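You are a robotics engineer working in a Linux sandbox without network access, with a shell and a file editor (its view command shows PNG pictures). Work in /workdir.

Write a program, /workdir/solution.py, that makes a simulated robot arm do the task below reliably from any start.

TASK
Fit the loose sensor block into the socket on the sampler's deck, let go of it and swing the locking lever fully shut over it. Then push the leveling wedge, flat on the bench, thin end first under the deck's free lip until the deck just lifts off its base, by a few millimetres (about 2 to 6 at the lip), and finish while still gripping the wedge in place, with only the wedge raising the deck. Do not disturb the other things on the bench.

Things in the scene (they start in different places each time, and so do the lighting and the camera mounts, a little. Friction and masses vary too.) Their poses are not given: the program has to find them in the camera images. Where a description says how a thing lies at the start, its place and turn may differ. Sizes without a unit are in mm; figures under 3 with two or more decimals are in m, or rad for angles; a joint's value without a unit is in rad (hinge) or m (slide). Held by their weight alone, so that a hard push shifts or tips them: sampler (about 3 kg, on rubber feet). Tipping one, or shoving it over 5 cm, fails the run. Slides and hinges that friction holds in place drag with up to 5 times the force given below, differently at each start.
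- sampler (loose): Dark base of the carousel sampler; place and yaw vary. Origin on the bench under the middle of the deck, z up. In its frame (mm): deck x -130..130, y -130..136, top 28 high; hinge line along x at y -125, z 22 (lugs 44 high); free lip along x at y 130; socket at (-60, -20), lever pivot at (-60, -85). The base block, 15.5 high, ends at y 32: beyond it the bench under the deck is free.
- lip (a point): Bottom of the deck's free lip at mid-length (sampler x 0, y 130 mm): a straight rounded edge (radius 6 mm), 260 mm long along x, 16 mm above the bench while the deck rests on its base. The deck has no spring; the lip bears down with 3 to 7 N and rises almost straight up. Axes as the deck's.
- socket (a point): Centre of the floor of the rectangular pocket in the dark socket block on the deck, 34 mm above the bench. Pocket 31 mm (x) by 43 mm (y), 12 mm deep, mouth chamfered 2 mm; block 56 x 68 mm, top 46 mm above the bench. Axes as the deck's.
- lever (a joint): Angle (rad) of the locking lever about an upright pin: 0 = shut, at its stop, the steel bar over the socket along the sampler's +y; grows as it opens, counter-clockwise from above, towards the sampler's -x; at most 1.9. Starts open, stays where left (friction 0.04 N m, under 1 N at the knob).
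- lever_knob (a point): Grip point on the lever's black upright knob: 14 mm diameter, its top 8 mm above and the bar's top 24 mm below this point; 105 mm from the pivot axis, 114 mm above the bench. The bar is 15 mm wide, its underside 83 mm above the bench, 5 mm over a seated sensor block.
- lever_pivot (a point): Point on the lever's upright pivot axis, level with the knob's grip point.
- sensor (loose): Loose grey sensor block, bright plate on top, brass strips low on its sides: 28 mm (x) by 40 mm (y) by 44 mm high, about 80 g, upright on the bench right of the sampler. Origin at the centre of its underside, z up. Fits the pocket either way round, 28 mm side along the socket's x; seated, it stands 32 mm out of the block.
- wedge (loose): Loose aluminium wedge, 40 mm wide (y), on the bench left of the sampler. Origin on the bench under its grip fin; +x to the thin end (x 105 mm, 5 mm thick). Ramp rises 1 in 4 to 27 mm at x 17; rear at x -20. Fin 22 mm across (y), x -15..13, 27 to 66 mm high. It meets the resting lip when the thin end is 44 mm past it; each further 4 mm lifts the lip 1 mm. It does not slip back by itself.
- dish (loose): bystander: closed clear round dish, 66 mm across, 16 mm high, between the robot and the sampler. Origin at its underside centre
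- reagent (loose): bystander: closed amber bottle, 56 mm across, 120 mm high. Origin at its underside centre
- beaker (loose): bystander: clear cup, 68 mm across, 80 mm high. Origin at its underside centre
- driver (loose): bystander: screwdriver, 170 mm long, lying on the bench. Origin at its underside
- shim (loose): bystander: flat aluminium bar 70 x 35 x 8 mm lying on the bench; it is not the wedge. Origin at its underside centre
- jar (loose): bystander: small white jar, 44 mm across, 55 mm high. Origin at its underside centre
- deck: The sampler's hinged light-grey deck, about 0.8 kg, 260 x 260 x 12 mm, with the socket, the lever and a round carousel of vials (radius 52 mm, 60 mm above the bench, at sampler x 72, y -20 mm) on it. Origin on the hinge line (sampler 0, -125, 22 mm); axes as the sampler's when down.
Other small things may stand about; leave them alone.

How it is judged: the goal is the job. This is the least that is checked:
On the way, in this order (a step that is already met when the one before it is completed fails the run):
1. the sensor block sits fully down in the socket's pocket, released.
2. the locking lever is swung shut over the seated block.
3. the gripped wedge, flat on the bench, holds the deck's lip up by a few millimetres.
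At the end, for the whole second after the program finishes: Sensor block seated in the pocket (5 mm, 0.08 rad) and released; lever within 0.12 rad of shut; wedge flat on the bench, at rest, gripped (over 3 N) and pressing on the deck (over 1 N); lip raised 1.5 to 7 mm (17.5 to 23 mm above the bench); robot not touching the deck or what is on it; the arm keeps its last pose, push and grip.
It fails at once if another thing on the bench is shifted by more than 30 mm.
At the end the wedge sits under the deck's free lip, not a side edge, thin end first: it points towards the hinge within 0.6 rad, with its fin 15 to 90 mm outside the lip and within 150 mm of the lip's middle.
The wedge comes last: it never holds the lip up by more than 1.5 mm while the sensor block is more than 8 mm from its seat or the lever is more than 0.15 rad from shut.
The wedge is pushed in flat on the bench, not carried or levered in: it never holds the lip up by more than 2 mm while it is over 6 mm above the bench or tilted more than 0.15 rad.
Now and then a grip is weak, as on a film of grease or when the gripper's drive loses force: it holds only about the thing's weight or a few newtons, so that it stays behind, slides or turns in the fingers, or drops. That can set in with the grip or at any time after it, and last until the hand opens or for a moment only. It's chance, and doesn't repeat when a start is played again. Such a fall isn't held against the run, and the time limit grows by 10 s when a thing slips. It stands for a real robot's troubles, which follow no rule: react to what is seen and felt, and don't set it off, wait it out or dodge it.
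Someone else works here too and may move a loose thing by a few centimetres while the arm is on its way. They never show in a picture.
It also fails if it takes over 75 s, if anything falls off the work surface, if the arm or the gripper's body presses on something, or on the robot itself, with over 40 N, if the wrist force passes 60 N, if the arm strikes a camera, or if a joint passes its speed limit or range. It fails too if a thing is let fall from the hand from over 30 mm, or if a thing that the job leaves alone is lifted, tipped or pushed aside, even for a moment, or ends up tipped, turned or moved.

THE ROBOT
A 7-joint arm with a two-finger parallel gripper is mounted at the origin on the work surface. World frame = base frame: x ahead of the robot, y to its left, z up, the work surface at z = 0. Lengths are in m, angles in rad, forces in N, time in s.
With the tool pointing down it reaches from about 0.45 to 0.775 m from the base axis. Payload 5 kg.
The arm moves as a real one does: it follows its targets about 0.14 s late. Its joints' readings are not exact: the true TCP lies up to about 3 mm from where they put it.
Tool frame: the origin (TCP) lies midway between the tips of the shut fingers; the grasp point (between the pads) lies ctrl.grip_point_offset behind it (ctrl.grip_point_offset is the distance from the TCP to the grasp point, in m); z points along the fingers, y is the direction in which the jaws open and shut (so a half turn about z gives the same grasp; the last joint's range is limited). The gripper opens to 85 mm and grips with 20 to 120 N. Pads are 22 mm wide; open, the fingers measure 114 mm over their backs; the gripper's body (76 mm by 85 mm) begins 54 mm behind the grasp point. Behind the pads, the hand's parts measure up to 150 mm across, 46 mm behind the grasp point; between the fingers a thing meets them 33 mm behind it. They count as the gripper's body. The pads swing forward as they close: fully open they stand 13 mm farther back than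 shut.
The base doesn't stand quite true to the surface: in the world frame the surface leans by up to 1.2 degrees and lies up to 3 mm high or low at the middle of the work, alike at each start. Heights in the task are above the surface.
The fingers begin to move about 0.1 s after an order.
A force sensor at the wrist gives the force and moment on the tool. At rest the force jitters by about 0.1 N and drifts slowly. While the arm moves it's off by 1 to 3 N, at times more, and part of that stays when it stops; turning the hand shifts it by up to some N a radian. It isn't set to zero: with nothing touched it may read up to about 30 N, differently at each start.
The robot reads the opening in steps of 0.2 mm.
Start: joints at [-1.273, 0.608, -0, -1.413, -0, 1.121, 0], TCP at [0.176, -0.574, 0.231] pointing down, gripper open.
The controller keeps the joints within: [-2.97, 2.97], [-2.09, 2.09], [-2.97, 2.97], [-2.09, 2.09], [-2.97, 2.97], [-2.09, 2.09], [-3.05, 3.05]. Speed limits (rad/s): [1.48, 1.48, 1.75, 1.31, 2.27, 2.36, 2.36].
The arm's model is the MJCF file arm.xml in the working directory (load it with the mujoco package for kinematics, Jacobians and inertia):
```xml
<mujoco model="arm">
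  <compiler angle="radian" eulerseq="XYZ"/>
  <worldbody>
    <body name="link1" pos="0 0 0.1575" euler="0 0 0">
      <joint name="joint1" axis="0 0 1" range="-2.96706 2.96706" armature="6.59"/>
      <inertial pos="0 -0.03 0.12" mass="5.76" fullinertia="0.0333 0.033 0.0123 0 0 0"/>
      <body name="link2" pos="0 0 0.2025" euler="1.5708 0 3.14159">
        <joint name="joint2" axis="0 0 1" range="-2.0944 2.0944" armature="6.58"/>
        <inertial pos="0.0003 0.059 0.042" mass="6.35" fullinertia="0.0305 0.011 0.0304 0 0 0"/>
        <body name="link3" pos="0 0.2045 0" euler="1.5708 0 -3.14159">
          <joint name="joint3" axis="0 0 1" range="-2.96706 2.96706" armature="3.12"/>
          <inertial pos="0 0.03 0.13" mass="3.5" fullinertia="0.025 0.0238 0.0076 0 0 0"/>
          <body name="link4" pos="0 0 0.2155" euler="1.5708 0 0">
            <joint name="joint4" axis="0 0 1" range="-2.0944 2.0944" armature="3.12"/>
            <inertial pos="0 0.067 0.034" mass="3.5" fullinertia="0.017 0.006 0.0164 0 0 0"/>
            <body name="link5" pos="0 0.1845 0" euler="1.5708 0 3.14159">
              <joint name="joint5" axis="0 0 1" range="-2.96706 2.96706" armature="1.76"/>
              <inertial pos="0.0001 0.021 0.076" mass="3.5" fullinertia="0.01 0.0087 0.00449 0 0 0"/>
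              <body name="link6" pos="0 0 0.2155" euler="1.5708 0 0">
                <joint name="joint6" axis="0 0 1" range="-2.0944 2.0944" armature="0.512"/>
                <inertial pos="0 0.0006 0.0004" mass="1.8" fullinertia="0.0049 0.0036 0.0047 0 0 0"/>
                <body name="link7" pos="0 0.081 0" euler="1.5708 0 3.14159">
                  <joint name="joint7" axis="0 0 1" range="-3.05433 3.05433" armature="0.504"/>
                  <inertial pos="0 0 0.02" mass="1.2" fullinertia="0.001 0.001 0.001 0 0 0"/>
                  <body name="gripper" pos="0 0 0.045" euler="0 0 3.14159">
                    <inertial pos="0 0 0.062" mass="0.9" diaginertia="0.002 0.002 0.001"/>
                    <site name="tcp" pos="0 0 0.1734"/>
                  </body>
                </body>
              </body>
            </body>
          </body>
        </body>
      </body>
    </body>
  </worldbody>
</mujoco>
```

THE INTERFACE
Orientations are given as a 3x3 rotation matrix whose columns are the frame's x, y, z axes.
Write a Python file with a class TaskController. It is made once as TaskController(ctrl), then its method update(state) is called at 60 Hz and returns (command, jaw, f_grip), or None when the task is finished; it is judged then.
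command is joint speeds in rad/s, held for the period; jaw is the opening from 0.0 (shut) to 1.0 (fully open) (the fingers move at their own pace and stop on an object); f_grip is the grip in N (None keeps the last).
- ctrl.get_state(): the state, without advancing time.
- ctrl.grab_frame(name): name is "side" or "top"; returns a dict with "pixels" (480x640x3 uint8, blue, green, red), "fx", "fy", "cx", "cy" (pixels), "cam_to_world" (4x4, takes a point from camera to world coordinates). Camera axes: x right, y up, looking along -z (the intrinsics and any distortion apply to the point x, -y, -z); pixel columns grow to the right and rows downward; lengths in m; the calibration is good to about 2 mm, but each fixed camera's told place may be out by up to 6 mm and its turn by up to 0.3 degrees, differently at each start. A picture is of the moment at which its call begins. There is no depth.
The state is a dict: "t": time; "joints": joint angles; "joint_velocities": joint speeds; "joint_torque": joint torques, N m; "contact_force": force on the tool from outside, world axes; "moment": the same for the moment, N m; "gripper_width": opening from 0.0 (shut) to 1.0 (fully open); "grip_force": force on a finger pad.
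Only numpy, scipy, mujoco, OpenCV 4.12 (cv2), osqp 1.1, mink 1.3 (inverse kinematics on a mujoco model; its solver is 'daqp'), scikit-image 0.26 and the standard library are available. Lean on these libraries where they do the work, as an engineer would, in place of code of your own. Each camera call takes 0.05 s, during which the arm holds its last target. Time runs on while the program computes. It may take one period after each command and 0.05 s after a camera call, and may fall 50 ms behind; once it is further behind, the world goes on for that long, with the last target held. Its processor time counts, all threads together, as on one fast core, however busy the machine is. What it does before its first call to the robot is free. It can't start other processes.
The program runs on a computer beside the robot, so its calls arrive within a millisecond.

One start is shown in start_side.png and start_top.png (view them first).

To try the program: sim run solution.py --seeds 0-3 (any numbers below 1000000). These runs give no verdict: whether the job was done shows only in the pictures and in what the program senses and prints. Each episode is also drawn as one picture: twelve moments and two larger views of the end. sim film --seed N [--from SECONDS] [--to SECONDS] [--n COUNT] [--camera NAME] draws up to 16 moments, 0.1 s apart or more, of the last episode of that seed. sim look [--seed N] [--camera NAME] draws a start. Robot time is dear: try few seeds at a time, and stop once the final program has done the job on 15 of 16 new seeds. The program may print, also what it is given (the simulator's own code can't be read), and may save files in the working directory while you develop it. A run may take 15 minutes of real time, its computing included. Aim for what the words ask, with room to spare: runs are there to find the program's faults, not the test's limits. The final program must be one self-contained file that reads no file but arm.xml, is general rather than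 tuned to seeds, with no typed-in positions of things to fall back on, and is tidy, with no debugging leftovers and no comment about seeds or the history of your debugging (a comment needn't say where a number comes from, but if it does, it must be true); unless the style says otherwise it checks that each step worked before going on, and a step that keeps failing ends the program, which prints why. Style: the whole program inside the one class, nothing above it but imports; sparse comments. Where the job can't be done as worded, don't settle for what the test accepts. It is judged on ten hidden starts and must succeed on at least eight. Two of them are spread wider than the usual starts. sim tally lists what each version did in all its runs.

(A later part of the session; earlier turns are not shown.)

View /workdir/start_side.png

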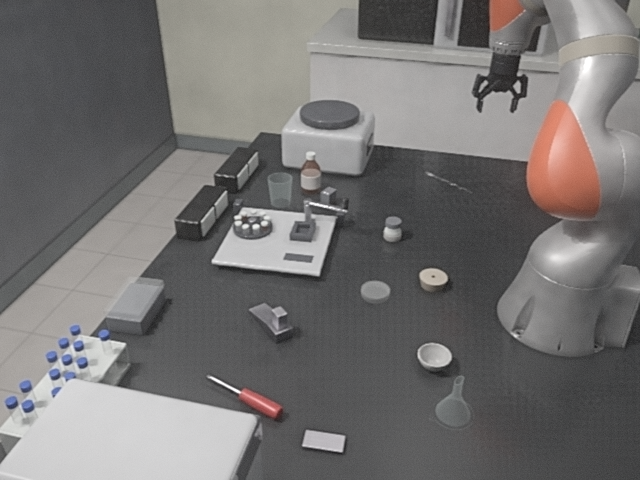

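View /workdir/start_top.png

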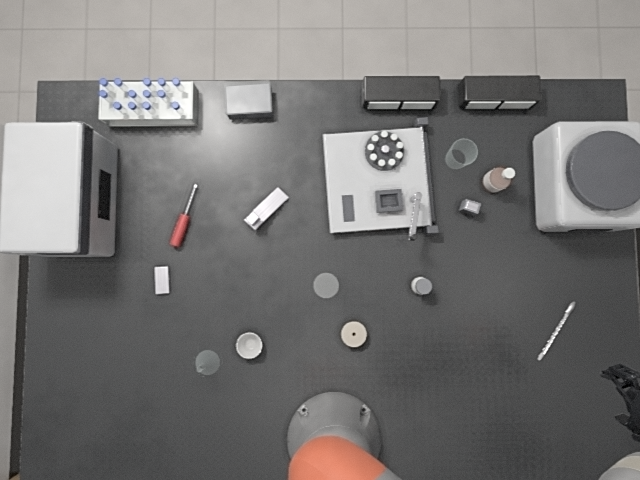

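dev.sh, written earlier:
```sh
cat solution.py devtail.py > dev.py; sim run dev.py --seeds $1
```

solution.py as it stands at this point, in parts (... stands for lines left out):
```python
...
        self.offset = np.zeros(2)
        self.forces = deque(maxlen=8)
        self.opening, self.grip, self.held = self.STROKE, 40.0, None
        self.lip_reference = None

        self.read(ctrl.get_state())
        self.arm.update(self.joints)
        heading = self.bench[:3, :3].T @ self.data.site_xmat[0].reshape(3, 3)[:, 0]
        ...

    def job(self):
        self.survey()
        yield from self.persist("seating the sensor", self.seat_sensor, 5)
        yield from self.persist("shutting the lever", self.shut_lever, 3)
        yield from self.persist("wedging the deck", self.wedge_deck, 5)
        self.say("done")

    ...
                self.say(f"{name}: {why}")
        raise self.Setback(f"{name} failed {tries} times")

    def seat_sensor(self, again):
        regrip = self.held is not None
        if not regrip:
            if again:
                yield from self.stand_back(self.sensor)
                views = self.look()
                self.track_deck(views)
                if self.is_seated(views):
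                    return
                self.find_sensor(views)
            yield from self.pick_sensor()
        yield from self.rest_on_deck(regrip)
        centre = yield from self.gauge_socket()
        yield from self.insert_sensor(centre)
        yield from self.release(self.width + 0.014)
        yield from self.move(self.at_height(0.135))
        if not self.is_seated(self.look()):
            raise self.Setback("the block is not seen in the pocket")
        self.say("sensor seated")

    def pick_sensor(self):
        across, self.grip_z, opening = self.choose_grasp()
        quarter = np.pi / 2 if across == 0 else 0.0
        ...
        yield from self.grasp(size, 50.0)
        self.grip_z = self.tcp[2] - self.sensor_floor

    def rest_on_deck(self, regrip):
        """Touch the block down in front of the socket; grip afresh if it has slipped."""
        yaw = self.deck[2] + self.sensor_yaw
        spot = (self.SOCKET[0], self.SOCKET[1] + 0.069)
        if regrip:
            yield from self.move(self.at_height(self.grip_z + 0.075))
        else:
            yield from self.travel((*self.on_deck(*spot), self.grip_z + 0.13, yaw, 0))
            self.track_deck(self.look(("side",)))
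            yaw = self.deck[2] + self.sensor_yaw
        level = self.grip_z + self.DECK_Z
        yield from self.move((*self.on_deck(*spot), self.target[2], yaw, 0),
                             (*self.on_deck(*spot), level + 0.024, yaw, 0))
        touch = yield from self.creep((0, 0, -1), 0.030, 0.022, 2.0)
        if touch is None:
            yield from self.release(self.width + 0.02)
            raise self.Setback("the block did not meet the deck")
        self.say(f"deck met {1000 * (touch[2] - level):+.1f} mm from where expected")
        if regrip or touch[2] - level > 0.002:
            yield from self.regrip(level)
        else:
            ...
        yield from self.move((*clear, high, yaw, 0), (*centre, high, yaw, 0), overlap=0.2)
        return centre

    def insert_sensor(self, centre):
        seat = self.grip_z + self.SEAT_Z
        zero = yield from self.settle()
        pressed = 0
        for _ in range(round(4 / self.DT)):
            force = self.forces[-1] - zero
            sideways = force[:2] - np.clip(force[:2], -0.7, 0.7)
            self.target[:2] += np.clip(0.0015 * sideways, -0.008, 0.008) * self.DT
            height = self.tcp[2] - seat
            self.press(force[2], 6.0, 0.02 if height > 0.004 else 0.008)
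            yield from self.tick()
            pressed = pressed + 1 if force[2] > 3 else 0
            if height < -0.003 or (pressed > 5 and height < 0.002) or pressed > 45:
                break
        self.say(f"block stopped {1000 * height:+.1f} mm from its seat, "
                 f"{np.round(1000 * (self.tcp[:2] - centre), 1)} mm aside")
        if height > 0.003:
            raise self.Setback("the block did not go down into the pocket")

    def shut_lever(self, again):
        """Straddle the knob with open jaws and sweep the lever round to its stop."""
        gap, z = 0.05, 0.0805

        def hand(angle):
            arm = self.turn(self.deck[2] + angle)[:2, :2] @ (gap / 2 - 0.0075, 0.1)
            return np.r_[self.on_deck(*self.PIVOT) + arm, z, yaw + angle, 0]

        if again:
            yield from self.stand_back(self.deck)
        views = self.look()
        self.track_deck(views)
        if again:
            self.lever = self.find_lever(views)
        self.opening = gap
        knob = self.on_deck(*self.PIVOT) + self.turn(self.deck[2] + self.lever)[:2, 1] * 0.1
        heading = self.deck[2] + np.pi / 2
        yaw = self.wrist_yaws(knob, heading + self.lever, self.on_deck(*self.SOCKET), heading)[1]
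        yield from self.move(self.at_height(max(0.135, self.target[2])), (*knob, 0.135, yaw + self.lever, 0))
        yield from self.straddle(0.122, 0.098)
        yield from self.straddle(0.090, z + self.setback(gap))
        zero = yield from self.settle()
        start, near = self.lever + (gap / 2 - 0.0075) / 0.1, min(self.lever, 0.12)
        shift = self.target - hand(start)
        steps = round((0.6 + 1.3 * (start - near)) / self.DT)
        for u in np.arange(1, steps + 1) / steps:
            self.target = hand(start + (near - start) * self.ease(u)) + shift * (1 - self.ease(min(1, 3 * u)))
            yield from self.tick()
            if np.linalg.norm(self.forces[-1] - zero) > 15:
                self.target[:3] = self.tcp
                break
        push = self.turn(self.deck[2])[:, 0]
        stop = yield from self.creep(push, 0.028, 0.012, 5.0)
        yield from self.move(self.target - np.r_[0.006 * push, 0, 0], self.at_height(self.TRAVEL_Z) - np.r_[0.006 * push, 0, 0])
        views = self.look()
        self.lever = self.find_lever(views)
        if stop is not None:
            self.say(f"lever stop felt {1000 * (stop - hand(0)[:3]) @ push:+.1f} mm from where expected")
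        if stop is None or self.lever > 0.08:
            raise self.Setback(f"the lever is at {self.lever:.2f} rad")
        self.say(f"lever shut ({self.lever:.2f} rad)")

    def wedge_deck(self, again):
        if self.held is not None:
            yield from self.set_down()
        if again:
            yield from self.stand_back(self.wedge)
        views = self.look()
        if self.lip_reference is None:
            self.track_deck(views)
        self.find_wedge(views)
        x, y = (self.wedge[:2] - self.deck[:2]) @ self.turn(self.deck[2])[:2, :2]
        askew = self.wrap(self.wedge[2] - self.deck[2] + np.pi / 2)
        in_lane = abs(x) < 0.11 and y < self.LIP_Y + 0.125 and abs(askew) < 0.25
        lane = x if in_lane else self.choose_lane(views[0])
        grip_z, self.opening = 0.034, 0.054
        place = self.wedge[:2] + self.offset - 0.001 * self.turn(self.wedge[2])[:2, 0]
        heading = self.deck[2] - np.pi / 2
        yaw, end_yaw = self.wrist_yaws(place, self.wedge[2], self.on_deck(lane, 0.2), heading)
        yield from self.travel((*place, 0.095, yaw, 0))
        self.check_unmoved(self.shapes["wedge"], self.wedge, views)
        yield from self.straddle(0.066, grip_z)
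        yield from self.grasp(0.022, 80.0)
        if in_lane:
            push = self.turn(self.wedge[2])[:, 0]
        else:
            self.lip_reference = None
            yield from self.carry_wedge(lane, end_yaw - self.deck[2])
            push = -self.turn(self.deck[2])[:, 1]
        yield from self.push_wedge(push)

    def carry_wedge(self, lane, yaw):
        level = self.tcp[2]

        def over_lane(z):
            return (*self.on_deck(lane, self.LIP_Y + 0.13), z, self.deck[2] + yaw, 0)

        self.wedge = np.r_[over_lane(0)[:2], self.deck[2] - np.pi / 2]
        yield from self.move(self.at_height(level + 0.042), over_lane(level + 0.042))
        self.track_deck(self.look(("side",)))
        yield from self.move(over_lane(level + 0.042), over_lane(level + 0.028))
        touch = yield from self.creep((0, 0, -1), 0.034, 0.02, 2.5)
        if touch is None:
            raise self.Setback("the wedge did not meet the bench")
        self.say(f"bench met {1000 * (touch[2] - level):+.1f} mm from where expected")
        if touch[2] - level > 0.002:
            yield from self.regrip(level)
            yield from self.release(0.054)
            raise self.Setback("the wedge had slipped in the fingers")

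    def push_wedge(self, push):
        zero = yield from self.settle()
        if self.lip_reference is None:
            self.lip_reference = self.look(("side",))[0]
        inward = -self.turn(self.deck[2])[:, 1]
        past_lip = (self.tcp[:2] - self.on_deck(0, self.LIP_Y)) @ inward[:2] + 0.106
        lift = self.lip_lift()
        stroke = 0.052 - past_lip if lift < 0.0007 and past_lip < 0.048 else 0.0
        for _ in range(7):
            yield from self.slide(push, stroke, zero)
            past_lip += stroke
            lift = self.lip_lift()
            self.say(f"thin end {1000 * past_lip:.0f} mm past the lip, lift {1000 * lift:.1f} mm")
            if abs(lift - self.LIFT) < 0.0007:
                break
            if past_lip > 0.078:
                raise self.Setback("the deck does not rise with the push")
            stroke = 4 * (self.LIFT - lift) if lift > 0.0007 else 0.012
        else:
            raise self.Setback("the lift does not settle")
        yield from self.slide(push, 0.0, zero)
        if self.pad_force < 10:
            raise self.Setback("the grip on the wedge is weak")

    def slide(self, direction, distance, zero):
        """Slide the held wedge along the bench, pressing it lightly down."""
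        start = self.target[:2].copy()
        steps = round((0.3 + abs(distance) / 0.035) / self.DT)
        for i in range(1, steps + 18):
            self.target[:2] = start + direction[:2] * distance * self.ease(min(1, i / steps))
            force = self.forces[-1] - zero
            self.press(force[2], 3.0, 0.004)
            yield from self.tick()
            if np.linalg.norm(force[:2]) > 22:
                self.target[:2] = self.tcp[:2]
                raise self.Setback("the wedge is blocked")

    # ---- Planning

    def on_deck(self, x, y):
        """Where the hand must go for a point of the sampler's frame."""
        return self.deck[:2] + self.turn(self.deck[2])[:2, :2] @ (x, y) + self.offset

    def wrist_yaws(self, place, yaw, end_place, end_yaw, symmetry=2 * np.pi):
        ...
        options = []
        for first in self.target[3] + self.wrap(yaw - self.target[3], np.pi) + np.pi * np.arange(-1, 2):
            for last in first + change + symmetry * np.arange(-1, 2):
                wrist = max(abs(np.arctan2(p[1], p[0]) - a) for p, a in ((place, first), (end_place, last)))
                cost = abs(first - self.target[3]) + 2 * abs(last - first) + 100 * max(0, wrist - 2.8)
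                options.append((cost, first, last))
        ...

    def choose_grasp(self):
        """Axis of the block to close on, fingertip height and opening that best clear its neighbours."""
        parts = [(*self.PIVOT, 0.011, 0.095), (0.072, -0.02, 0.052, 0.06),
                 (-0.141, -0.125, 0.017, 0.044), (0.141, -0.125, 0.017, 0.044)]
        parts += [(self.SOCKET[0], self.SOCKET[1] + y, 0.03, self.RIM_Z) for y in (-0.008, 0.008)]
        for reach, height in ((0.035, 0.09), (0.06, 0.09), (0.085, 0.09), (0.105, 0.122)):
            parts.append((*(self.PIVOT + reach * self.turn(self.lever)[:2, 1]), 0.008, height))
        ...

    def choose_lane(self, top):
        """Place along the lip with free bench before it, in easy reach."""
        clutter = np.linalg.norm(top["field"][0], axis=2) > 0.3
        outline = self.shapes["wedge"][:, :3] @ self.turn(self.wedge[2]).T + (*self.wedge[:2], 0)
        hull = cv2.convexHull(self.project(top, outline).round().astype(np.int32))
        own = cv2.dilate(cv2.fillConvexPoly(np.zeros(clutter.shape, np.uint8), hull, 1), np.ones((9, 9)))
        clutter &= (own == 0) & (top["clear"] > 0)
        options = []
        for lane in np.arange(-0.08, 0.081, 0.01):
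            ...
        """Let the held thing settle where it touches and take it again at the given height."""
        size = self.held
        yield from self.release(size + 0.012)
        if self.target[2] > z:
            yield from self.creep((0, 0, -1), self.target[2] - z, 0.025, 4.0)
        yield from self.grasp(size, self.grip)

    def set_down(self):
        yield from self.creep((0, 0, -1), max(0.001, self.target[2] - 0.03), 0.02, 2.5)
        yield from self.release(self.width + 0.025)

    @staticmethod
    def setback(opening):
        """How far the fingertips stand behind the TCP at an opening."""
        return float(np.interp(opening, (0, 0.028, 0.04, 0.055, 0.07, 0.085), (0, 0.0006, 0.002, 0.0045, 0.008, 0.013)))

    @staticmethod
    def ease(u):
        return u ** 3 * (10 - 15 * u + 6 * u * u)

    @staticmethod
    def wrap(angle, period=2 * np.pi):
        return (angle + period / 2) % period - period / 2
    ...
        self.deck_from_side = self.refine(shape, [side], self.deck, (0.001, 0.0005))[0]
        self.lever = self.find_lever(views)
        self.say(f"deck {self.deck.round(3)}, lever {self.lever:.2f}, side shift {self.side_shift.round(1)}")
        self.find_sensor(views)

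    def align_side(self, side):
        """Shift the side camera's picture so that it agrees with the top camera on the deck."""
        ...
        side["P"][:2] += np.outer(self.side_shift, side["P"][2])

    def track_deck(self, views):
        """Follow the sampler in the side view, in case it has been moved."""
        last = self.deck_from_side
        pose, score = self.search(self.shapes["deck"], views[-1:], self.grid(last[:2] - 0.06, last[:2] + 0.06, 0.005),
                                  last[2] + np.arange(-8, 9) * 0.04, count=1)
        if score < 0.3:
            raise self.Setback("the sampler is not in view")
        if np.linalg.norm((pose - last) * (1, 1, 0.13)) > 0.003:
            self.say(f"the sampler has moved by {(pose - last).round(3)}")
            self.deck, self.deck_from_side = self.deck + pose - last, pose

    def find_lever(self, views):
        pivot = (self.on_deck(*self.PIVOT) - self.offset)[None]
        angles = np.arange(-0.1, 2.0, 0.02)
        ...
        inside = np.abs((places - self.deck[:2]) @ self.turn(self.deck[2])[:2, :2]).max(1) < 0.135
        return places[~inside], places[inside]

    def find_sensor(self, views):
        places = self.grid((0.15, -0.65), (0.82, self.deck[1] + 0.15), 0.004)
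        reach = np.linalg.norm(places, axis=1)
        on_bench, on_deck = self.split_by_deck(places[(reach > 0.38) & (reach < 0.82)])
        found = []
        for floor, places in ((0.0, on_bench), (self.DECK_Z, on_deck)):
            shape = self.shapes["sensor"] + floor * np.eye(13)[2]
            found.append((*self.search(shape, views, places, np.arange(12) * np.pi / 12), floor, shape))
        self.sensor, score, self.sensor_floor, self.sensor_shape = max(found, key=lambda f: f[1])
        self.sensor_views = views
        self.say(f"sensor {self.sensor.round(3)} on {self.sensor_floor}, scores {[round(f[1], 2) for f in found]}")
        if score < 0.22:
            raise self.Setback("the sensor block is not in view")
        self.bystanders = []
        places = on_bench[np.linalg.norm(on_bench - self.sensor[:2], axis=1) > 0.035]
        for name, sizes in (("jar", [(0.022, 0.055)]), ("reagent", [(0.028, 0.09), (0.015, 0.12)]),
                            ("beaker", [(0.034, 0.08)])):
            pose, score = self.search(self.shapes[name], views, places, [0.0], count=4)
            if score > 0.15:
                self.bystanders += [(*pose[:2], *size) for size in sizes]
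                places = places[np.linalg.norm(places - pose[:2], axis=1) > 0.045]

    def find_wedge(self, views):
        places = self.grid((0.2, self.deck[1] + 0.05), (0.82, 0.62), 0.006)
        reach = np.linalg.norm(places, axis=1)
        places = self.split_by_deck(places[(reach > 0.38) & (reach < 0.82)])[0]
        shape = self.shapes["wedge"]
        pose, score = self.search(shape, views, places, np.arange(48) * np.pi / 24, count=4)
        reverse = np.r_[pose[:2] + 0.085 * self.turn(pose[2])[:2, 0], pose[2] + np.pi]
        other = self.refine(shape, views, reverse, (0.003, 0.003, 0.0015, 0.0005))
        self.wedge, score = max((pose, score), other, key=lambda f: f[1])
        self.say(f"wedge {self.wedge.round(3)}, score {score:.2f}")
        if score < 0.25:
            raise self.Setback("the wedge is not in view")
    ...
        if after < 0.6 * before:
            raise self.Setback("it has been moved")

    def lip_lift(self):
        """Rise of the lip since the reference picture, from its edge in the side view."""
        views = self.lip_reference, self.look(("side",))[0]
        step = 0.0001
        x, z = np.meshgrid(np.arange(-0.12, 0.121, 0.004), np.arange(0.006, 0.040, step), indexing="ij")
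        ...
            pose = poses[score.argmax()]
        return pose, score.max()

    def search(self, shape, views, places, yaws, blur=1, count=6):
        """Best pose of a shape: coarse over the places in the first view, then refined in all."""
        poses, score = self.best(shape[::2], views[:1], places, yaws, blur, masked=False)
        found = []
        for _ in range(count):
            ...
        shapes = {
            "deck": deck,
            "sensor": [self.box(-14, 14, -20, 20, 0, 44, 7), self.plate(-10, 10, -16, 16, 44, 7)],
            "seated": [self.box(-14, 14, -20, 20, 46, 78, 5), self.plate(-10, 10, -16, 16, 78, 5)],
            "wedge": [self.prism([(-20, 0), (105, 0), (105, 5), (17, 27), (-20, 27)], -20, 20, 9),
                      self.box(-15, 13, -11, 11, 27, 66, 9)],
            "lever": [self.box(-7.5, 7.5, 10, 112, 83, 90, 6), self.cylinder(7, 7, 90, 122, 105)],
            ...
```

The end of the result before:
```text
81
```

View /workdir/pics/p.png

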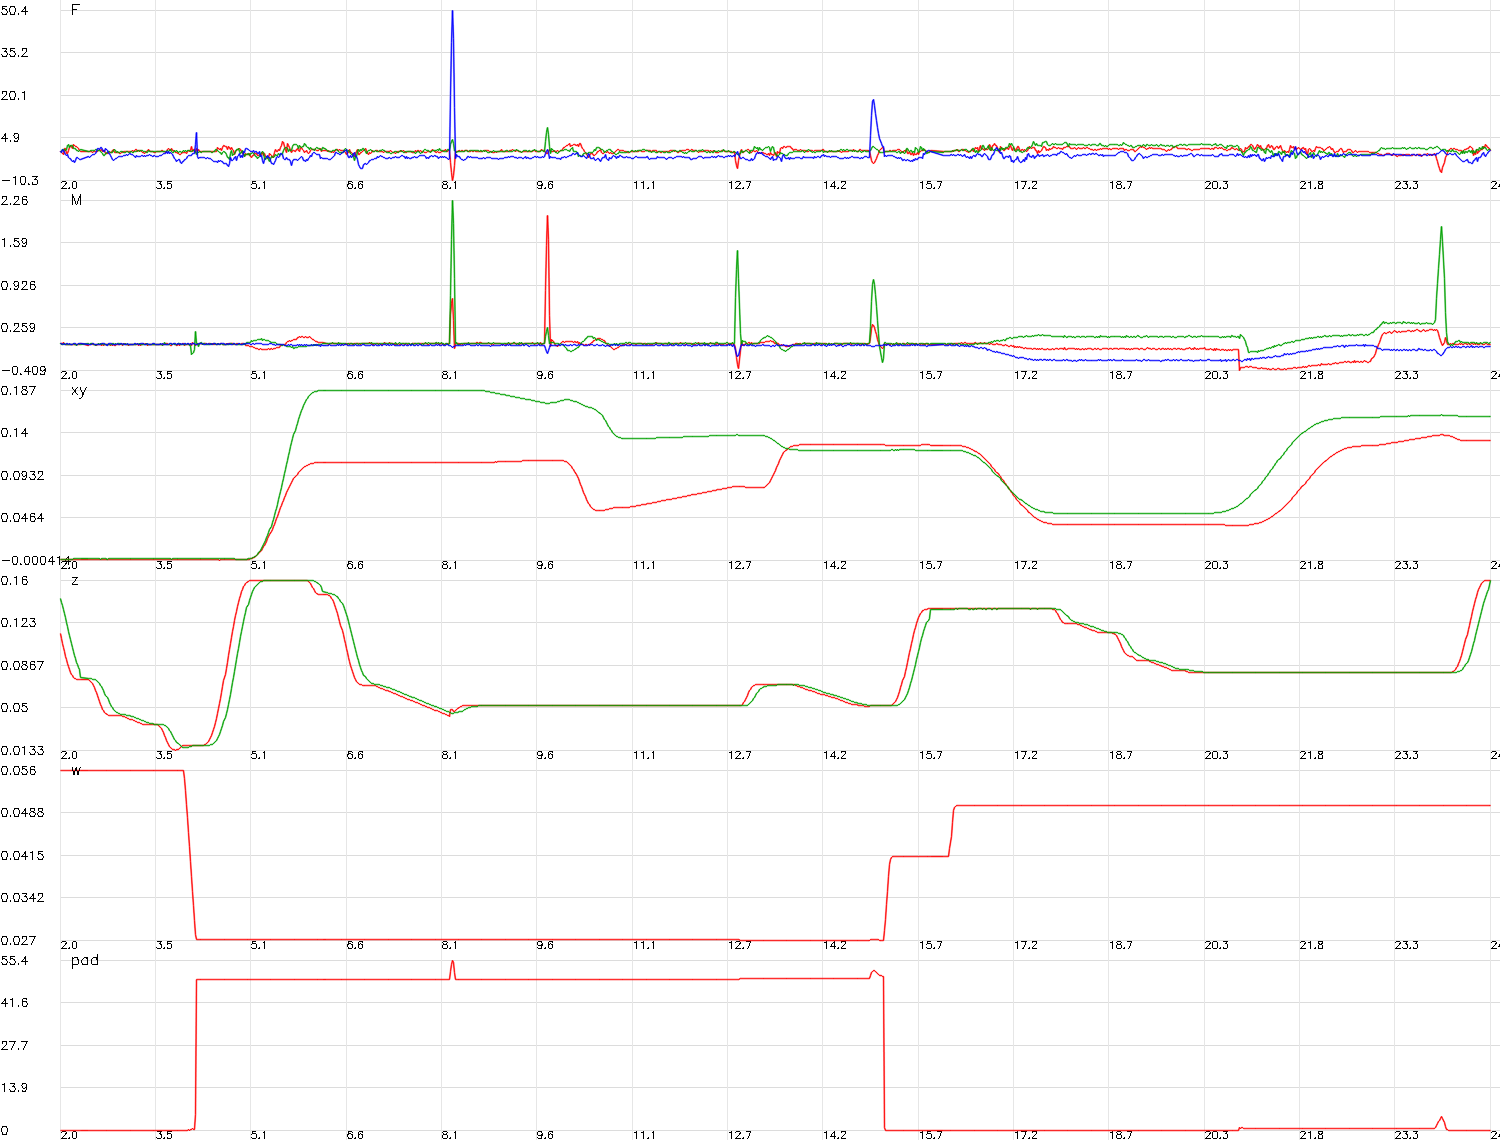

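```bash
cd /workdir; cat > ed.py <<'E'
import re
def rep(s,a,b):
    assert s.count(a)==1,(s.count(a),a); return s.replace(a,b)
def fn(s,name,new):
    m=re.search(r'(    @staticmethod\n)?    def %s\(.*?(?=\n    (def |@|# ----)|\Z)'%name,s,re.S); assert m,name
    return s[:m.start()]+(new.strip('\n')+'\n' if new else '')+s[m.end()+(0 if new else 1):]
E
cat > e1.py <<'E'
from ed import *
s=open('solution.py').read()
s=rep(s,"        self.lip_reference = None\n\n        self.read","\n        self.read")
s=fn(s,'seat_sensor','''
    def seat_sensor(self, again):
        regrip = self.held is not None
        if not regrip:
            if again:
                yield from self.stand_back(min(self.azimuth(self.sensor), self.azimuth(self.deck)) - 0.5)
                views = self.look()
                self.track_deck(views)
                self.find_sensor(views)
                if np.linalg.norm(self.sensor[:2] + self.offset - self.on_deck(*self.SOCKET)) < 0.012:
                    if (yield from self.feel_seated()):
                        return
            yield from self.pick_sensor()
        yield from self.rest_on_deck(regrip)
        centre = yield from self.gauge_socket()
        firm = yield from self.insert_sensor(centre)
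        yield from self.release(self.width + 0.016)
        if not firm and not (yield from self.feel_seated()):
            raise self.Setback("the block is not down in the pocket")
        self.say("sensor seated")
''')
s=fn(s,'rest_on_deck','''
    def rest_on_deck(self, regrip):
        """Touch the block down in front of the socket; grip afresh if it has slipped."""
        def spot(z):
            return (*self.on_deck(self.SOCKET[0], self.SOCKET[1] + 0.069), z, self.deck[2] + self.sensor_yaw, 0)

        level = self.grip_z + self.DECK_Z
        if regrip:
            yield from self.move(self.at_height(level + 0.04), spot(level + 0.04))
        else:
            yield from self.travel(spot(level + 0.1))
        self.track_deck(self.look(("side",)))
        yield from self.move(spot(self.target[2]), spot(level + 0.022))
        height = yield from self.touch_down(level)
        if height is None or height - level > 0.002 or regrip or self.grip_is_weak():
            yield from self.regrip(level)
        else:
            self.grip_z = height - self.DECK_Z
''')
s=fn(s,'insert_sensor','''
    def insert_sensor(self, centre):
        """Lower the block, yielding sideways; returns whether it stopped firmly at the seat's height."""
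        seat = self.grip_z + self.SEAT_Z
        zero = yield from self.settle()
        pressed, rubbed = 0, False
        for _ in range(round(4 / self.DT)):
            force = self.forces[-1] - zero
            sideways = force[:2] - np.clip(force[:2], -0.7, 0.7)
            self.target[:2] += np.clip(0.0015 * sideways, -0.008, 0.008) * self.DT
            height = self.tcp[2] - seat
            self.press(force[2], 8.0, 0.018 if height > 0.005 else 0.008)
            yield from self.tick()
            pressed = pressed + 1 if force[2] > 5 else 0
            rubbed |= height > 0.002 and force[2] > 1.5
            if height < -0.003 or (pressed > 3 and height < 0.002) or pressed > 45:
                break
        self.say(f"block stopped {1000 * height:+.1f} mm from its seat, "
                 f"{np.round(1000 * (self.tcp[:2] - centre), 1)} mm aside")
        if height > 0.003:
            raise self.Setback("the block did not go down into the pocket")
        self.target[2] = self.tcp[2] + 0.0003
        return pressed > 3 and abs(height) < 0.001 and not rubbed

    def feel_seated(self):
        """Press the shut fingertips on the block's top and compare its height with the seat's."""
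        top, place = self.SEAT_Z + 0.044, self.on_deck(*self.SOCKET)
        yaw = self.target[3] + self.wrap(self.deck[2] + np.pi / 2 - self.target[3], np.pi)
        if np.linalg.norm(self.target[:2] - place) > 0.03:
            yield from self.travel((*place, top + 0.03, yaw, 0))
        else:
            yield from self.move(self.at_height(top + 0.03))
        self.opening = 0.004
        yield from self.wait(0.4)
        yield from self.move(self.at_height(top + 0.017))
        height = yield from self.touch_down(top)
        yield from self.move(self.at_height(top + 0.03))
        return height is not None and abs(height - top) < 0.003
''')
s=fn(s,'shut_lever','''
    def shut_lever(self, again):
        """Straddle the knob and bar with open jaws and sweep the lever round to its stop."""
        gap, reach, tips = 0.05, 0.1, 0.084
        lead = gap / 2 - 0.0075

        def hand(angle, lead):
            arm = self.turn(self.deck[2] + angle)[:2, :2] @ (lead, reach)
            return np.r_[self.on_deck(*self.PIVOT) + arm, tips - self.setback(gap), yaw + angle, 0]

        yield from self.move(self.at_height(max(0.135, self.target[2])))
        if again:
            yield from self.stand_back(self.azimuth(self.deck) - 0.7)
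            views = self.look()
            self.track_deck(views)
            self.lever = self.find_lever(views)
        self.opening = gap
        heading, yaw = self.deck[2] + np.pi / 2, 0.0
        yaw = self.wrist_yaws(hand(self.lever, 0), heading + self.lever, hand(0, 0), heading)[1]
        for _ in range(2):
            yield from self.move(np.r_[hand(self.lever, 0)[:2], 0.135, yaw + self.lever, 0])
            if not self.track_deck(self.look(("side",))):
                break
            yaw += self.wrap(self.deck[2] + np.pi / 2 - yaw, np.pi)
        yield from self.straddle(0.122, 0.094)
        yield from self.straddle(0.090, tips)
        zero = yield from self.settle()
        near = max(self.lever + lead / reach, 0.14), 0.14
        steps = round((0.6 + 1.2 * (near[0] - near[1])) / self.DT)
        for u in np.arange(1, steps + 1) / steps:
            swept = self.ease(u) * (near[0] - near[1])
            self.target = hand(self.lever - max(0, swept - lead / reach), min(lead, swept * reach))
            yield from self.tick()
            if np.linalg.norm((self.forces[-1] - zero)[:2]) > 10:
                self.target[:3] = self.tcp
                raise self.Setback("the lever is blocked")
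        push = self.turn(self.deck[2])[:, 0]
        stop = yield from self.creep(push, 0.028, 0.012, 4.5)
        away = self.target - np.r_[0.008 * push, 0, 0]
        yield from self.move(away, np.r_[away[:2], 0.135, away[3:]])
        if stop is None:
            raise self.Setback("the lever's stop was not felt")
        error = (stop - hand(0, lead)[:3]) @ push
        if error < -0.011:
            raise self.Setback(f"the lever stopped {-1000 * error:.0f} mm early")
        self.say(f"lever shut, its stop {1000 * error:+.1f} mm from where expected")
''')
s=fn(s,'wedge_deck','''
    def wedge_deck(self, again):
        if self.held is not None:
            yield from self.touch_down(self.wedge_level)
            yield from self.release(0.054)
        if again:
            yield from self.stand_back(min(self.azimuth(self.deck), 0) - 0.3)
        views = self.look()
        self.track_deck(views)
        if again:
            self.find_wedge(views)
        heading = self.deck[2] - np.pi / 2
        lane, y = (self.wedge[:2] - self.deck[:2]) @ self.turn(self.deck[2])[:2, :2]
        in_lane = again and abs(lane) < 0.11 and y < self.LIP_Y + 0.12 and abs(self.wrap(self.wedge[2] - heading)) < 0.4
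        if not in_lane:
            lane = self.choose_lane(views[0])
        self.opening = 0.054
        place = self.wedge[:2] + self.offset - 0.001 * self.turn(self.wedge[2])[:2, 0]
        yaw, end_yaw = self.wrist_yaws(place, self.wedge[2], self.on_deck(lane, 0.2), heading)
        yield from self.travel((*place, 0.095, yaw, 0))
        self.check_unmoved(self.shapes["wedge"], self.wedge, self.wedge_views)
        yield from self.straddle(0.066, 0.034)
        yield from self.grasp(0.022, 80.0)
        self.wedge_level = self.target[2]
        if not in_lane:
            yield from self.carry_wedge(lane, end_yaw - self.deck[2])
        yield from self.push_wedge(self.turn(self.wedge[2])[:, 0])
''')
s=fn(s,'carry_wedge','''
    def carry_wedge(self, lane, yaw):
        level = self.wedge_level

        def over_lane(z):
            return (*self.on_deck(lane, self.LIP_Y + 0.13), z, self.deck[2] + yaw, 0)

        yield from self.move(self.at_height(level + 0.04), over_lane(level + 0.04))
        self.track_deck(self.look(("side",)))
        yield from self.move(over_lane(level + 0.04), over_lane(level + 0.028))
        self.wedge = np.r_[self.target[:2] - self.offset, self.deck[2] - np.pi / 2]
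        height = yield from self.touch_down(level)
        if height is None or height - level > 0.002:
            yield from self.release(0.054)
            raise self.Setback("the wedge slipped in the fingers")
        self.wedge_level = height
        if self.grip_is_weak():
            yield from self.regrip(height)
''')
s=fn(s,'push_wedge','''
    def push_wedge(self, push):
        """Feel the ramp meet the lip, push on for the wanted lift and confirm it in the side view."""
        inward = -self.turn(self.deck[2])[:2, 1]

        def past_lip():
            return (self.tcp[:2] - self.on_deck(0, self.LIP_Y)) @ inward + 0.106

        self.target[2] += 0.0005
        zero = yield from self.settle()
        yield from self.slide(push, 0.02 - past_lip(), zero)
        resting = self.look(("side",))[0]
        drag = []
        while len(drag) < 30 or np.mean(drag[-4:]) - np.median(drag[12:-8]) < 1.0:
            if past_lip() > 0.06:
                raise self.Setback("the lip was not felt")
            self.target[:2] += push[:2] * 0.015 * self.DT
            drag.append((yield from self.bear_down(zero)) @ -push)
        self.say(f"lip felt with the thin end {1000 * past_lip():.0f} mm past it")
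        stroke = 4 * self.LIFT - (self.target[:3] - self.tcp) @ push
        for _ in range(3):
            yield from self.slide(push, stroke, zero)
            if self.grip_is_weak():
                yield from self.regrip(self.target[2])
                yield from self.slide(push, 0.0, zero)
            lift = self.lip_lift(resting)
            self.say(f"lip seen raised by {1000 * lift:.1f} mm")
            if abs(lift - self.LIFT) < 0.0014 and not self.grip_is_weak():
                return
            stroke = 3 * (self.LIFT - lift)
            if past_lip() + stroke > 0.078:
                break
        raise self.Setback("the deck is not held at the wanted height")
''')
s=fn(s,'slide','''
    def slide(self, direction, distance, zero):
        start = self.target[:2].copy()
        steps = round((0.3 + abs(distance) / 0.035) / self.DT)
        for i in range(1, steps + 15):
            self.target[:2] = start + direction[:2] * distance * self.ease(min(1, i / steps))
            yield from self.bear_down(zero)

    def bear_down(self, zero):
        """One period of keeping the wedge lightly pressed on the bench; returns the force on it."""
        self.press(self.forces[-1][2] - zero[2], 3.0, 0.003)
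        yield from self.tick()
        force = self.forces[-1] - zero
        if np.linalg.norm(force[:2]) > 16:
            self.target[:2] = self.tcp[:2]
            raise self.Setback("the wedge is blocked")
        return force
''')
s=rep(s,"wrist = max(abs(np.arctan2(p[1], p[0]) - a)","wrist = max(abs(self.azimuth(p) - a)")
s=rep(s,"""        parts = [(*self.PIVOT, 0.011, 0.095), (0.072, -0.02, 0.052, 0.06),
                 (-0.141, -0.125, 0.017, 0.044), (0.141, -0.125, 0.017, 0.044)]
""","""        parts = [(*self.PIVOT, 0.011, 0.095), (0.072, -0.02, 0.052, 0.06)]
        parts += [(x, y, 0.011, 0.044) for x in (-0.141, 0.141) for y in (-0.133, -0.117)]
""")
s=rep(s,"""        clutter = np.linalg.norm(top["field"][0], axis=2) > 0.3
""","""        now, before = (np.linalg.norm(view["field"][0], axis=2) for view in (top, self.wedge_views[0]))
        clutter = np.where(top["clear"], now, before * self.wedge_views[0]["clear"]) > 0.3
""")
s=rep(s,"""        clutter &= (own == 0) & (top["clear"] > 0)""","""        clutter &= own == 0""")
s=fn(s,'stand_back','''
    def stand_back(self, azimuth):
        """Take the empty hand out of the top camera's way."""
        yaw = azimuth + np.clip(self.target[3] - self.azimuth(self.target), -2.5, 2.5)
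        yield from self.move(self.at_height(max(self.TRAVEL_Z, self.target[2])),
                             (0.5 * np.cos(azimuth), 0.5 * np.sin(azimuth), 0.22, yaw, 0))
''')
s=fn(s,'creep','''
    def creep(self, direction, distance, speed, threshold, gently_from=np.inf):
        """Advance until something resists; returns the hand's place at the touch, or None."""
        direction = np.array(direction, float)
        zero = yield from self.settle()
        start, gone, waited = self.target[:3].copy(), 0.0, 0
        while waited < 8:
            gone = min(distance, gone + (speed if gone < gently_from else 0.008) * self.DT)
            waited += gone == distance
            self.target[:3] = start + direction * gone
            yield from self.tick()
            if (zero - self.forces[-1]) @ direction > threshold:
                touch = self.tcp.copy()
                self.target[:3] += direction * ((touch - self.target[:3]) @ direction - 0.003)
                yield from self.wait(0.05)
                self.target[:3] += direction * 0.0024
                return touch
        return None

    def touch_down(self, level):
        """Descend on a surface expected with the hand at the level; returns the hand's height there, or None."""
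        self.target[2] = max(self.target[2], level + 0.002)
        above = self.target[2] - level
        touch = yield from self.creep((0, 0, -1), above + 0.005, 0.019, 2.0, above - 0.002)
        self.say("no touch" if touch is None else f"touched {1000 * (touch[2] - level):+.1f} mm from where expected")
        return None if touch is None else touch[2]
''')
s=fn(s,'set_down','''
    def grip_is_weak(self):
        return self.pad_force < 0.4 * self.grip
''')
s=rep(s,"""        if self.target[2] > z:
            yield from self.creep((0, 0, -1), self.target[2] - z, 0.025, 4.0)
        yield from self.grasp(size, self.grip)
""","""        z -= self.setback(self.opening) - self.setback(size)
        if self.target[2] > z + 0.003:
            yield from self.creep((0, 0, -1), self.target[2] - z, 0.022, 4.0)
        else:
            self.target[2] = z
        yield from self.grasp(size, self.grip)
""")
s=rep(s,"""    @staticmethod
    def turn(""","""    @staticmethod
    def azimuth(place):
        return np.arctan2(place[1], place[0])

    @staticmethod
    def turn(""")
s=rep(s,"""        self.find_sensor(views)

    def align""","""        self.first_views, self.first_deck = views, self.deck
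        self.find_sensor(views)
        self.find_wedge(views)

    def align""")
s=rep(s,'''        """Follow the sampler in the side view, in case it has been moved."""''','''        """Follow the sampler in the side view; returns whether it has been moved."""''')
s=rep(s,"""        if np.linalg.norm((pose - last) * (1, 1, 0.13)) > 0.003:
""","""        moved = np.linalg.norm((pose - last) * (1, 1, 0.13)) > 0.003
        if moved:
""")
s=rep(s,"""self.deck + pose - last, pose
""","""self.deck + pose - last, pose
        return moved
""")
s=fn(s,'find_sensor','''
    def find_sensor(self, views):
        places = self.grid((0.15, -0.65), (0.82, self.deck[1] + 0.15), 0.004)
        reach = np.linalg.norm(places, axis=1)
        on_bench, on_deck = self.split_by_deck(places[(reach > 0.38) & (reach < 0.82)])
        searches = [(0.0, on_bench, views)]
        if views is not self.first_views:
            # The deck is full of edges, so only those that were not there at first count on it.
            fresh = [{**new, "field": [a - b for a, b in zip(new["field"], old["field"])]}
                     for new, old in zip(views, self.first_views)]
            searches.append((self.DECK_Z, on_deck, fresh))
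        found = []
        for floor, places, pictures in searches:
            shape = self.shapes["sensor"] + floor * np.eye(13)[2]
            found.append((*self.search(shape, pictures, places, np.arange(12) * np.pi / 12), floor, shape))
        self.sensor, score, self.sensor_floor, self.sensor_shape = max(found, key=lambda f: f[1])
        self.sensor_views = views
        self.say(f"sensor {self.sensor.round(3)} on {self.sensor_floor}, scores {np.round([f[1] for f in found], 2)}")
        if score < 0.22:
            raise self.Setback("the sensor block is not in view")
        self.bystanders = []
        distance = np.linalg.norm(on_bench - self.sensor[:2], axis=1)
        places = on_bench[(distance > 0.035) & (distance < 0.2)]
        for name, sizes in (("jar", [(0.022, 0.055)]), ("reagent", [(0.028, 0.09), (0.015, 0.12)]),
                            ("beaker", [(0.034, 0.08)])):
            pose, score = self.search(self.shapes[name], views, places, [0.0], count=4, coarse=2)
            if score > 0.19:
                self.bystanders += [(*pose[:2], *size) for size in sizes]
                places = places[np.linalg.norm(places - pose[:2], axis=1) > 0.04]
''')
s=rep(s,"""        self.say(f"wedge {self""","""        self.wedge_views = views
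        self.say(f"wedge {self""")
s=fn(s,'is_seated','')
s=rep(s,"""            "seated": [self.box(-14, 14, -20, 20, 46, 78, 5), self.plate(-10, 10, -16, 16, 78, 5)],\n""","")
s=rep(s,"def lip_lift(self):","def lip_lift(self, resting):")
s=rep(s,"since the reference picture","since a picture of it at rest")
s=rep(s,"views = self.lip_reference, ","views = resting, ")
s=rep(s,"blur=1, count=6):","blur=1, count=6, coarse=1):")
s=rep(s,"views[:1], places, yaws, blur, masked=False","views[:coarse], places, yaws, blur, masked=False")
s=rep(s,"in the first view, then","in the first views, then")
open('solution.py','w').write(s)
E
python e1.py && bash dev.sh 2-7 | cut -c1-170
```

```text
seed 2: ran (43.03 s, 0.59 s of it while the program computed)
  peaks (forces smoothed over 0.04 s; joint_speed as a share of its limit): {'wrist_N': 17.78, 'joint_speed': 0.74}; upsets: ['sensor was moved 19 mm at 2.0 s']
  printed:
    /workdir/logs/1799221360672.pkl
      0.1 s  lever score 0.24
      0.1 s  deck [ 0.578 -0.118 -0.161], lever 1.48, side shift [-0.6  1.2]
      0.1 s  sensor [ 0.499 -0.381  2.156] on 0.0, scores [0.39]
      0.1 s  wedge [0.308 0.357 5.983], score 0.49
      0.1 s  grasp [0, 0.018, 0.056] with 37 mm to spare
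      3.1 s  unmoved? 0.31 -> -0.09
      3.1 s  seating the sensor: it has been moved
      4.9 s  sensor [ 0.515 -0.391  2.156] on 0.0, scores [0.38 0.04]
      4.9 s  grasp [0, 0.018, 0.056] with 34 mm to spare
      7.0 s  unmoved? 0.30 -> 0.28
      8.7 s  gripped 27.0 mm with 50 N
     13.0 s  touched +0.4 mm from where expected
     16.8 s  socket felt [-2.3  1.1] mm from where seen
     19.2 s  block stopped -0.1 mm from its seat, [0.  0.3] mm aside
     19.4 s  sensor seated
     28.5 s  lever shut, its stop -1.0 mm from where expected
     28.6 s  lane [ 0. -0.]
     31.1 s  unmoved? 0.49 -> 0.49
     32.9 s  gripped 20.8 mm with 78 N
     36.9 s  touched -0.2 mm from where expected
     40.7 s  lip felt with the thin end 46 mm past it
     41.7 s  lip seen raised by 3.9 mm
     41.7 s  done
seed 3: ran (61.31 s, 0.88 s of it while the program computed)
  peaks (forces smoothed over 0.04 s; joint_speed as a share of its limit): {'wrist_N': 10.1, 'joint_speed': 0.74}; upsets: ['sensor was moved 25 mm at 1.6 s']
  printed:
    /workdir/logs/1799221360666.pkl
      0.1 s  lever score 0.26
      0.1 s  deck [ 0.581 -0.139  0.033], lever 1.48, side shift [ 0.3 -1.2]
      0.1 s  sensor [ 0.353 -0.256  2.638] on 0.0, scores [0.41]
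      0.1 s  wedge [0.395 0.357 6.134], score 0.43
      0.1 s  grasp [0, 0.018, 0.056] with 18 mm to spare
      2.8 s  unmoved? 0.27 -> -0.04
      2.8 s  seating the sensor: it has been moved
      4.6 s  sensor [ 0.34  -0.234  2.638] on 0.0, scores [0.45 0.01]
      4.6 s  grasp [0, 0.018, 0.056] with 15 mm to spare
      6.7 s  unmoved? 0.33 -> 0.35
      8.5 s  gripped 27.0 mm with 49 N
     12.7 s  touched +0.1 mm from where expected
     17.2 s  socket felt [ 2.  -4.6] mm from where seen
     22.1 s  block stopped +4.1 mm from its seat, [ 0.  -1.2] mm aside
     22.1 s  seating the sensor: the block did not go down into the pocket
     24.8 s  touched +2.0 mm from where expected
     25.7 s  gripped 27.0 mm with 50 N
     30.5 s  socket felt [ 0.1 -9.7] mm from where seen
     35.4 s  block stopped -2.5 mm from its seat, [-0.3  0.3] mm aside
     38.1 s  touched +0.5 mm from where expected
     38.5 s  sensor seated
     47.3 s  lever shut, its stop -1.0 mm from where expected
     47.4 s  lane [ 0. -0.]
     49.8 s  unmoved? 0.45 -> 0.45
     51.6 s  gripped 20.8 mm with 78 N
     55.4 s  touched -0.1 mm from where expected
     59.0 s  lip felt with the thin end 42 mm past it
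     60.0 s  lip seen raised by 4.1 mm
     60.0 s  done
seed 4: ran (45.92 s, 0.77 s of it while the program computed)
  peaks (forces smoothed over 0.04 s; joint_speed as a share of its limit): {'wrist_N': 14.78, 'joint_speed': 0.8}
  printed:
    /workdir/logs/1799221360664.pkl
      0.1 s  lever score 0.24
      0.1 s  deck [ 0.643  0.052 -0.166], lever 1.48, side shift [0.8 0.2]
      0.1 s  sensor [ 0.597 -0.242  2.798] on 0.0, scores [0.31]
      0.1 s  wedge [0.421 0.26  0.031], score 0.47
      0.1 s  grasp [0, 0.018, 0.056] with 29 mm to spare
      2.8 s  unmoved? 0.21 -> 0.26
      4.6 s  gripped 27.0 mm with 50 N
      8.9 s  touched +0.3 mm from where expected
     13.2 s  socket felt [4.9 1.2] mm from where seen
     15.5 s  block stopped -0.1 mm from its seat, [-0.1 -0. ] mm aside
     15.7 s  sensor seated
     24.6 s  lever shut, its stop -1.1 mm from where expected
     24.7 s  lane [ 1.   -0.01]
     26.8 s  unmoved? 0.46 -> 0.46
     28.6 s  gripped 20.8 mm with 78 N
     29.1 s  wedging the deck: the grip was lost
     31.2 s  wedge [0.418 0.26  0.025], score 0.48
     31.2 s  lane [ 1.   -0.01]
     33.6 s  unmoved? 0.46 -> 0.46
     35.4 s  gripped 20.8 mm with 78 N
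     39.7 s  touched -0.1 mm from where expected
     43.6 s  lip felt with the thin end 48 mm past it
     44.6 s  lip seen raised by 3.9 mm
     44.6 s  done
seed 5: ran (39.2 s, 0.47 s of it while the program computed)
  peaks (forces smoothed over 0.04 s; joint_speed as a share of its limit): {'wrist_N': 15.82, 'joint_speed': 0.74}
  printed:
    /workdir/logs/1799221360793.pkl
      0.1 s  lever score 0.26
      0.1 s  deck [ 0.618 -0.071 -0.083], lever 1.48, side shift [-0.7  0.8]
      0.1 s  sensor [ 0.444 -0.402  2.115] on 0.0, scores [0.38]
      0.1 s  wedge [0.506 0.243 5.828], score 0.45
      0.1 s  grasp [0, 0.018, 0.056] with 113 mm to spare
      3.1 s  unmoved? 0.29 -> 0.30
      4.9 s  gripped 27.0 mm with 50 N
      9.3 s  touched +0.4 mm from where expected
     13.9 s  socket felt [ 4.3 -3.4] mm from where seen
     16.2 s  block stopped -0.2 mm from its seat, [-0.1  0.1] mm aside
     16.4 s  sensor seated
     25.5 s  lever shut, its stop -1.0 mm from where expected
     25.6 s  lane [ 0. -0.]
     27.6 s  unmoved? 0.41 -> 0.39
     29.4 s  gripped 20.8 mm with 79 N
     33.0 s  touched -0.0 mm from where expected
     36.9 s  lip felt with the thin end 46 mm past it
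     37.9 s  lip seen raised by 4.0 mm
     37.9 s  done
seed 6: ran (38.6 s, 0.53 s of it while the program computed)
  peaks (forces smoothed over 0.04 s; joint_speed as a share of its limit): {'wrist_N': 19.15, 'joint_speed': 0.75}
  printed:
    /workdir/logs/1799221428656.pkl
      0.1 s  lever score 0.26
      0.1 s  deck [ 0.6   -0.061 -0.042], lever 1.26, side shift [-0.2 -0.3]
      0.1 s  sensor [ 0.456 -0.255  2.921] on 0.0, scores [0.33]
      0.1 s  wedge [0.325 0.302 0.455], score 0.39
      0.1 s  grasp [0, 0.018, 0.056] with 39 mm to spare
      2.7 s  unmoved? 0.22 -> 0.23
      4.5 s  gripped 27.0 mm with 50 N
      8.7 s  touched +0.2 mm from where expected
     13.0 s  socket felt [ 3.2 -0.7] mm from where seen
     15.4 s  block stopped -0.1 mm from its seat, [0.  0.1] mm aside
     15.6 s  sensor seated
     24.1 s  lever shut, its stop -0.8 mm from where expected
     24.2 s  lane [ 0. -0.]
     26.5 s  unmoved? 0.41 -> 0.40
     28.4 s  gripped 20.8 mm with 78 N
     32.6 s  touched -0.2 mm from where expected
     36.3 s  lip felt with the thin end 44 mm past it
     37.3 s  lip seen raised by 3.9 mm
     37.3 s  done
seed 7: ran (38.17 s, 0.63 s of it while the program computed)
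  peaks (forces smoothed over 0.04 s; joint_speed as a share of its limit): {'wrist_N': 13.49, 'joint_speed': 0.8}
  printed:
    /workdir/logs/1799221441569.pkl
      0.1 s  lever score 0.22
      0.1 s  deck [ 0.652  0.044 -0.106], lever 1.38, side shift [-0.8  1.2]
      0.1 s  sensor [ 0.367 -0.291  0.385] on 0.0, scores [0.36]
      0.1 s  wedge [0.438 0.241 5.753], score 0.46
      0.1 s  grasp [0, 0.018, 0.056] with 45 mm to spare
      2.7 s  unmoved? 0.24 -> 0.24
      4.5 s  gripped 27.0 mm with 50 N
      9.1 s  touched +0.2 mm from where expected
     13.0 s  socket felt [1.1 2.3] mm from where seen
     15.4 s  block stopped -0.1 mm from its seat, [0.1 0. ] mm aside
     15.6 s  sensor seated
     24.3 s  lever shut, its stop -1.2 mm from where expected
     24.4 s  lane [ 0. -0.]
     26.3 s  unmoved? 0.41 -> 0.41
     28.1 s  gripped 20.8 mm with 79 N
     32.2 s  touched +0.1 mm from where expected
     35.9 s  lip felt with the thin end 44 mm past it
     36.9 s  lip seen raised by 3.8 mm
     36.9 s  done
seed 2 drawn, picture: /workdir/pics/film_92_2.png
seed 3 drawn, picture: /workdir/pics/film_92_3.png
seed 4 drawn, picture: /workdir/pics/film_92_4.png
seed 5 drawn, picture: /workdir/pics/film_92_5.png
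seed 6 drawn, picture: /workdir/pics/film_92_6.png
seed 7 drawn, picture: /workdir/pics/film_92_7.png
6 run
```

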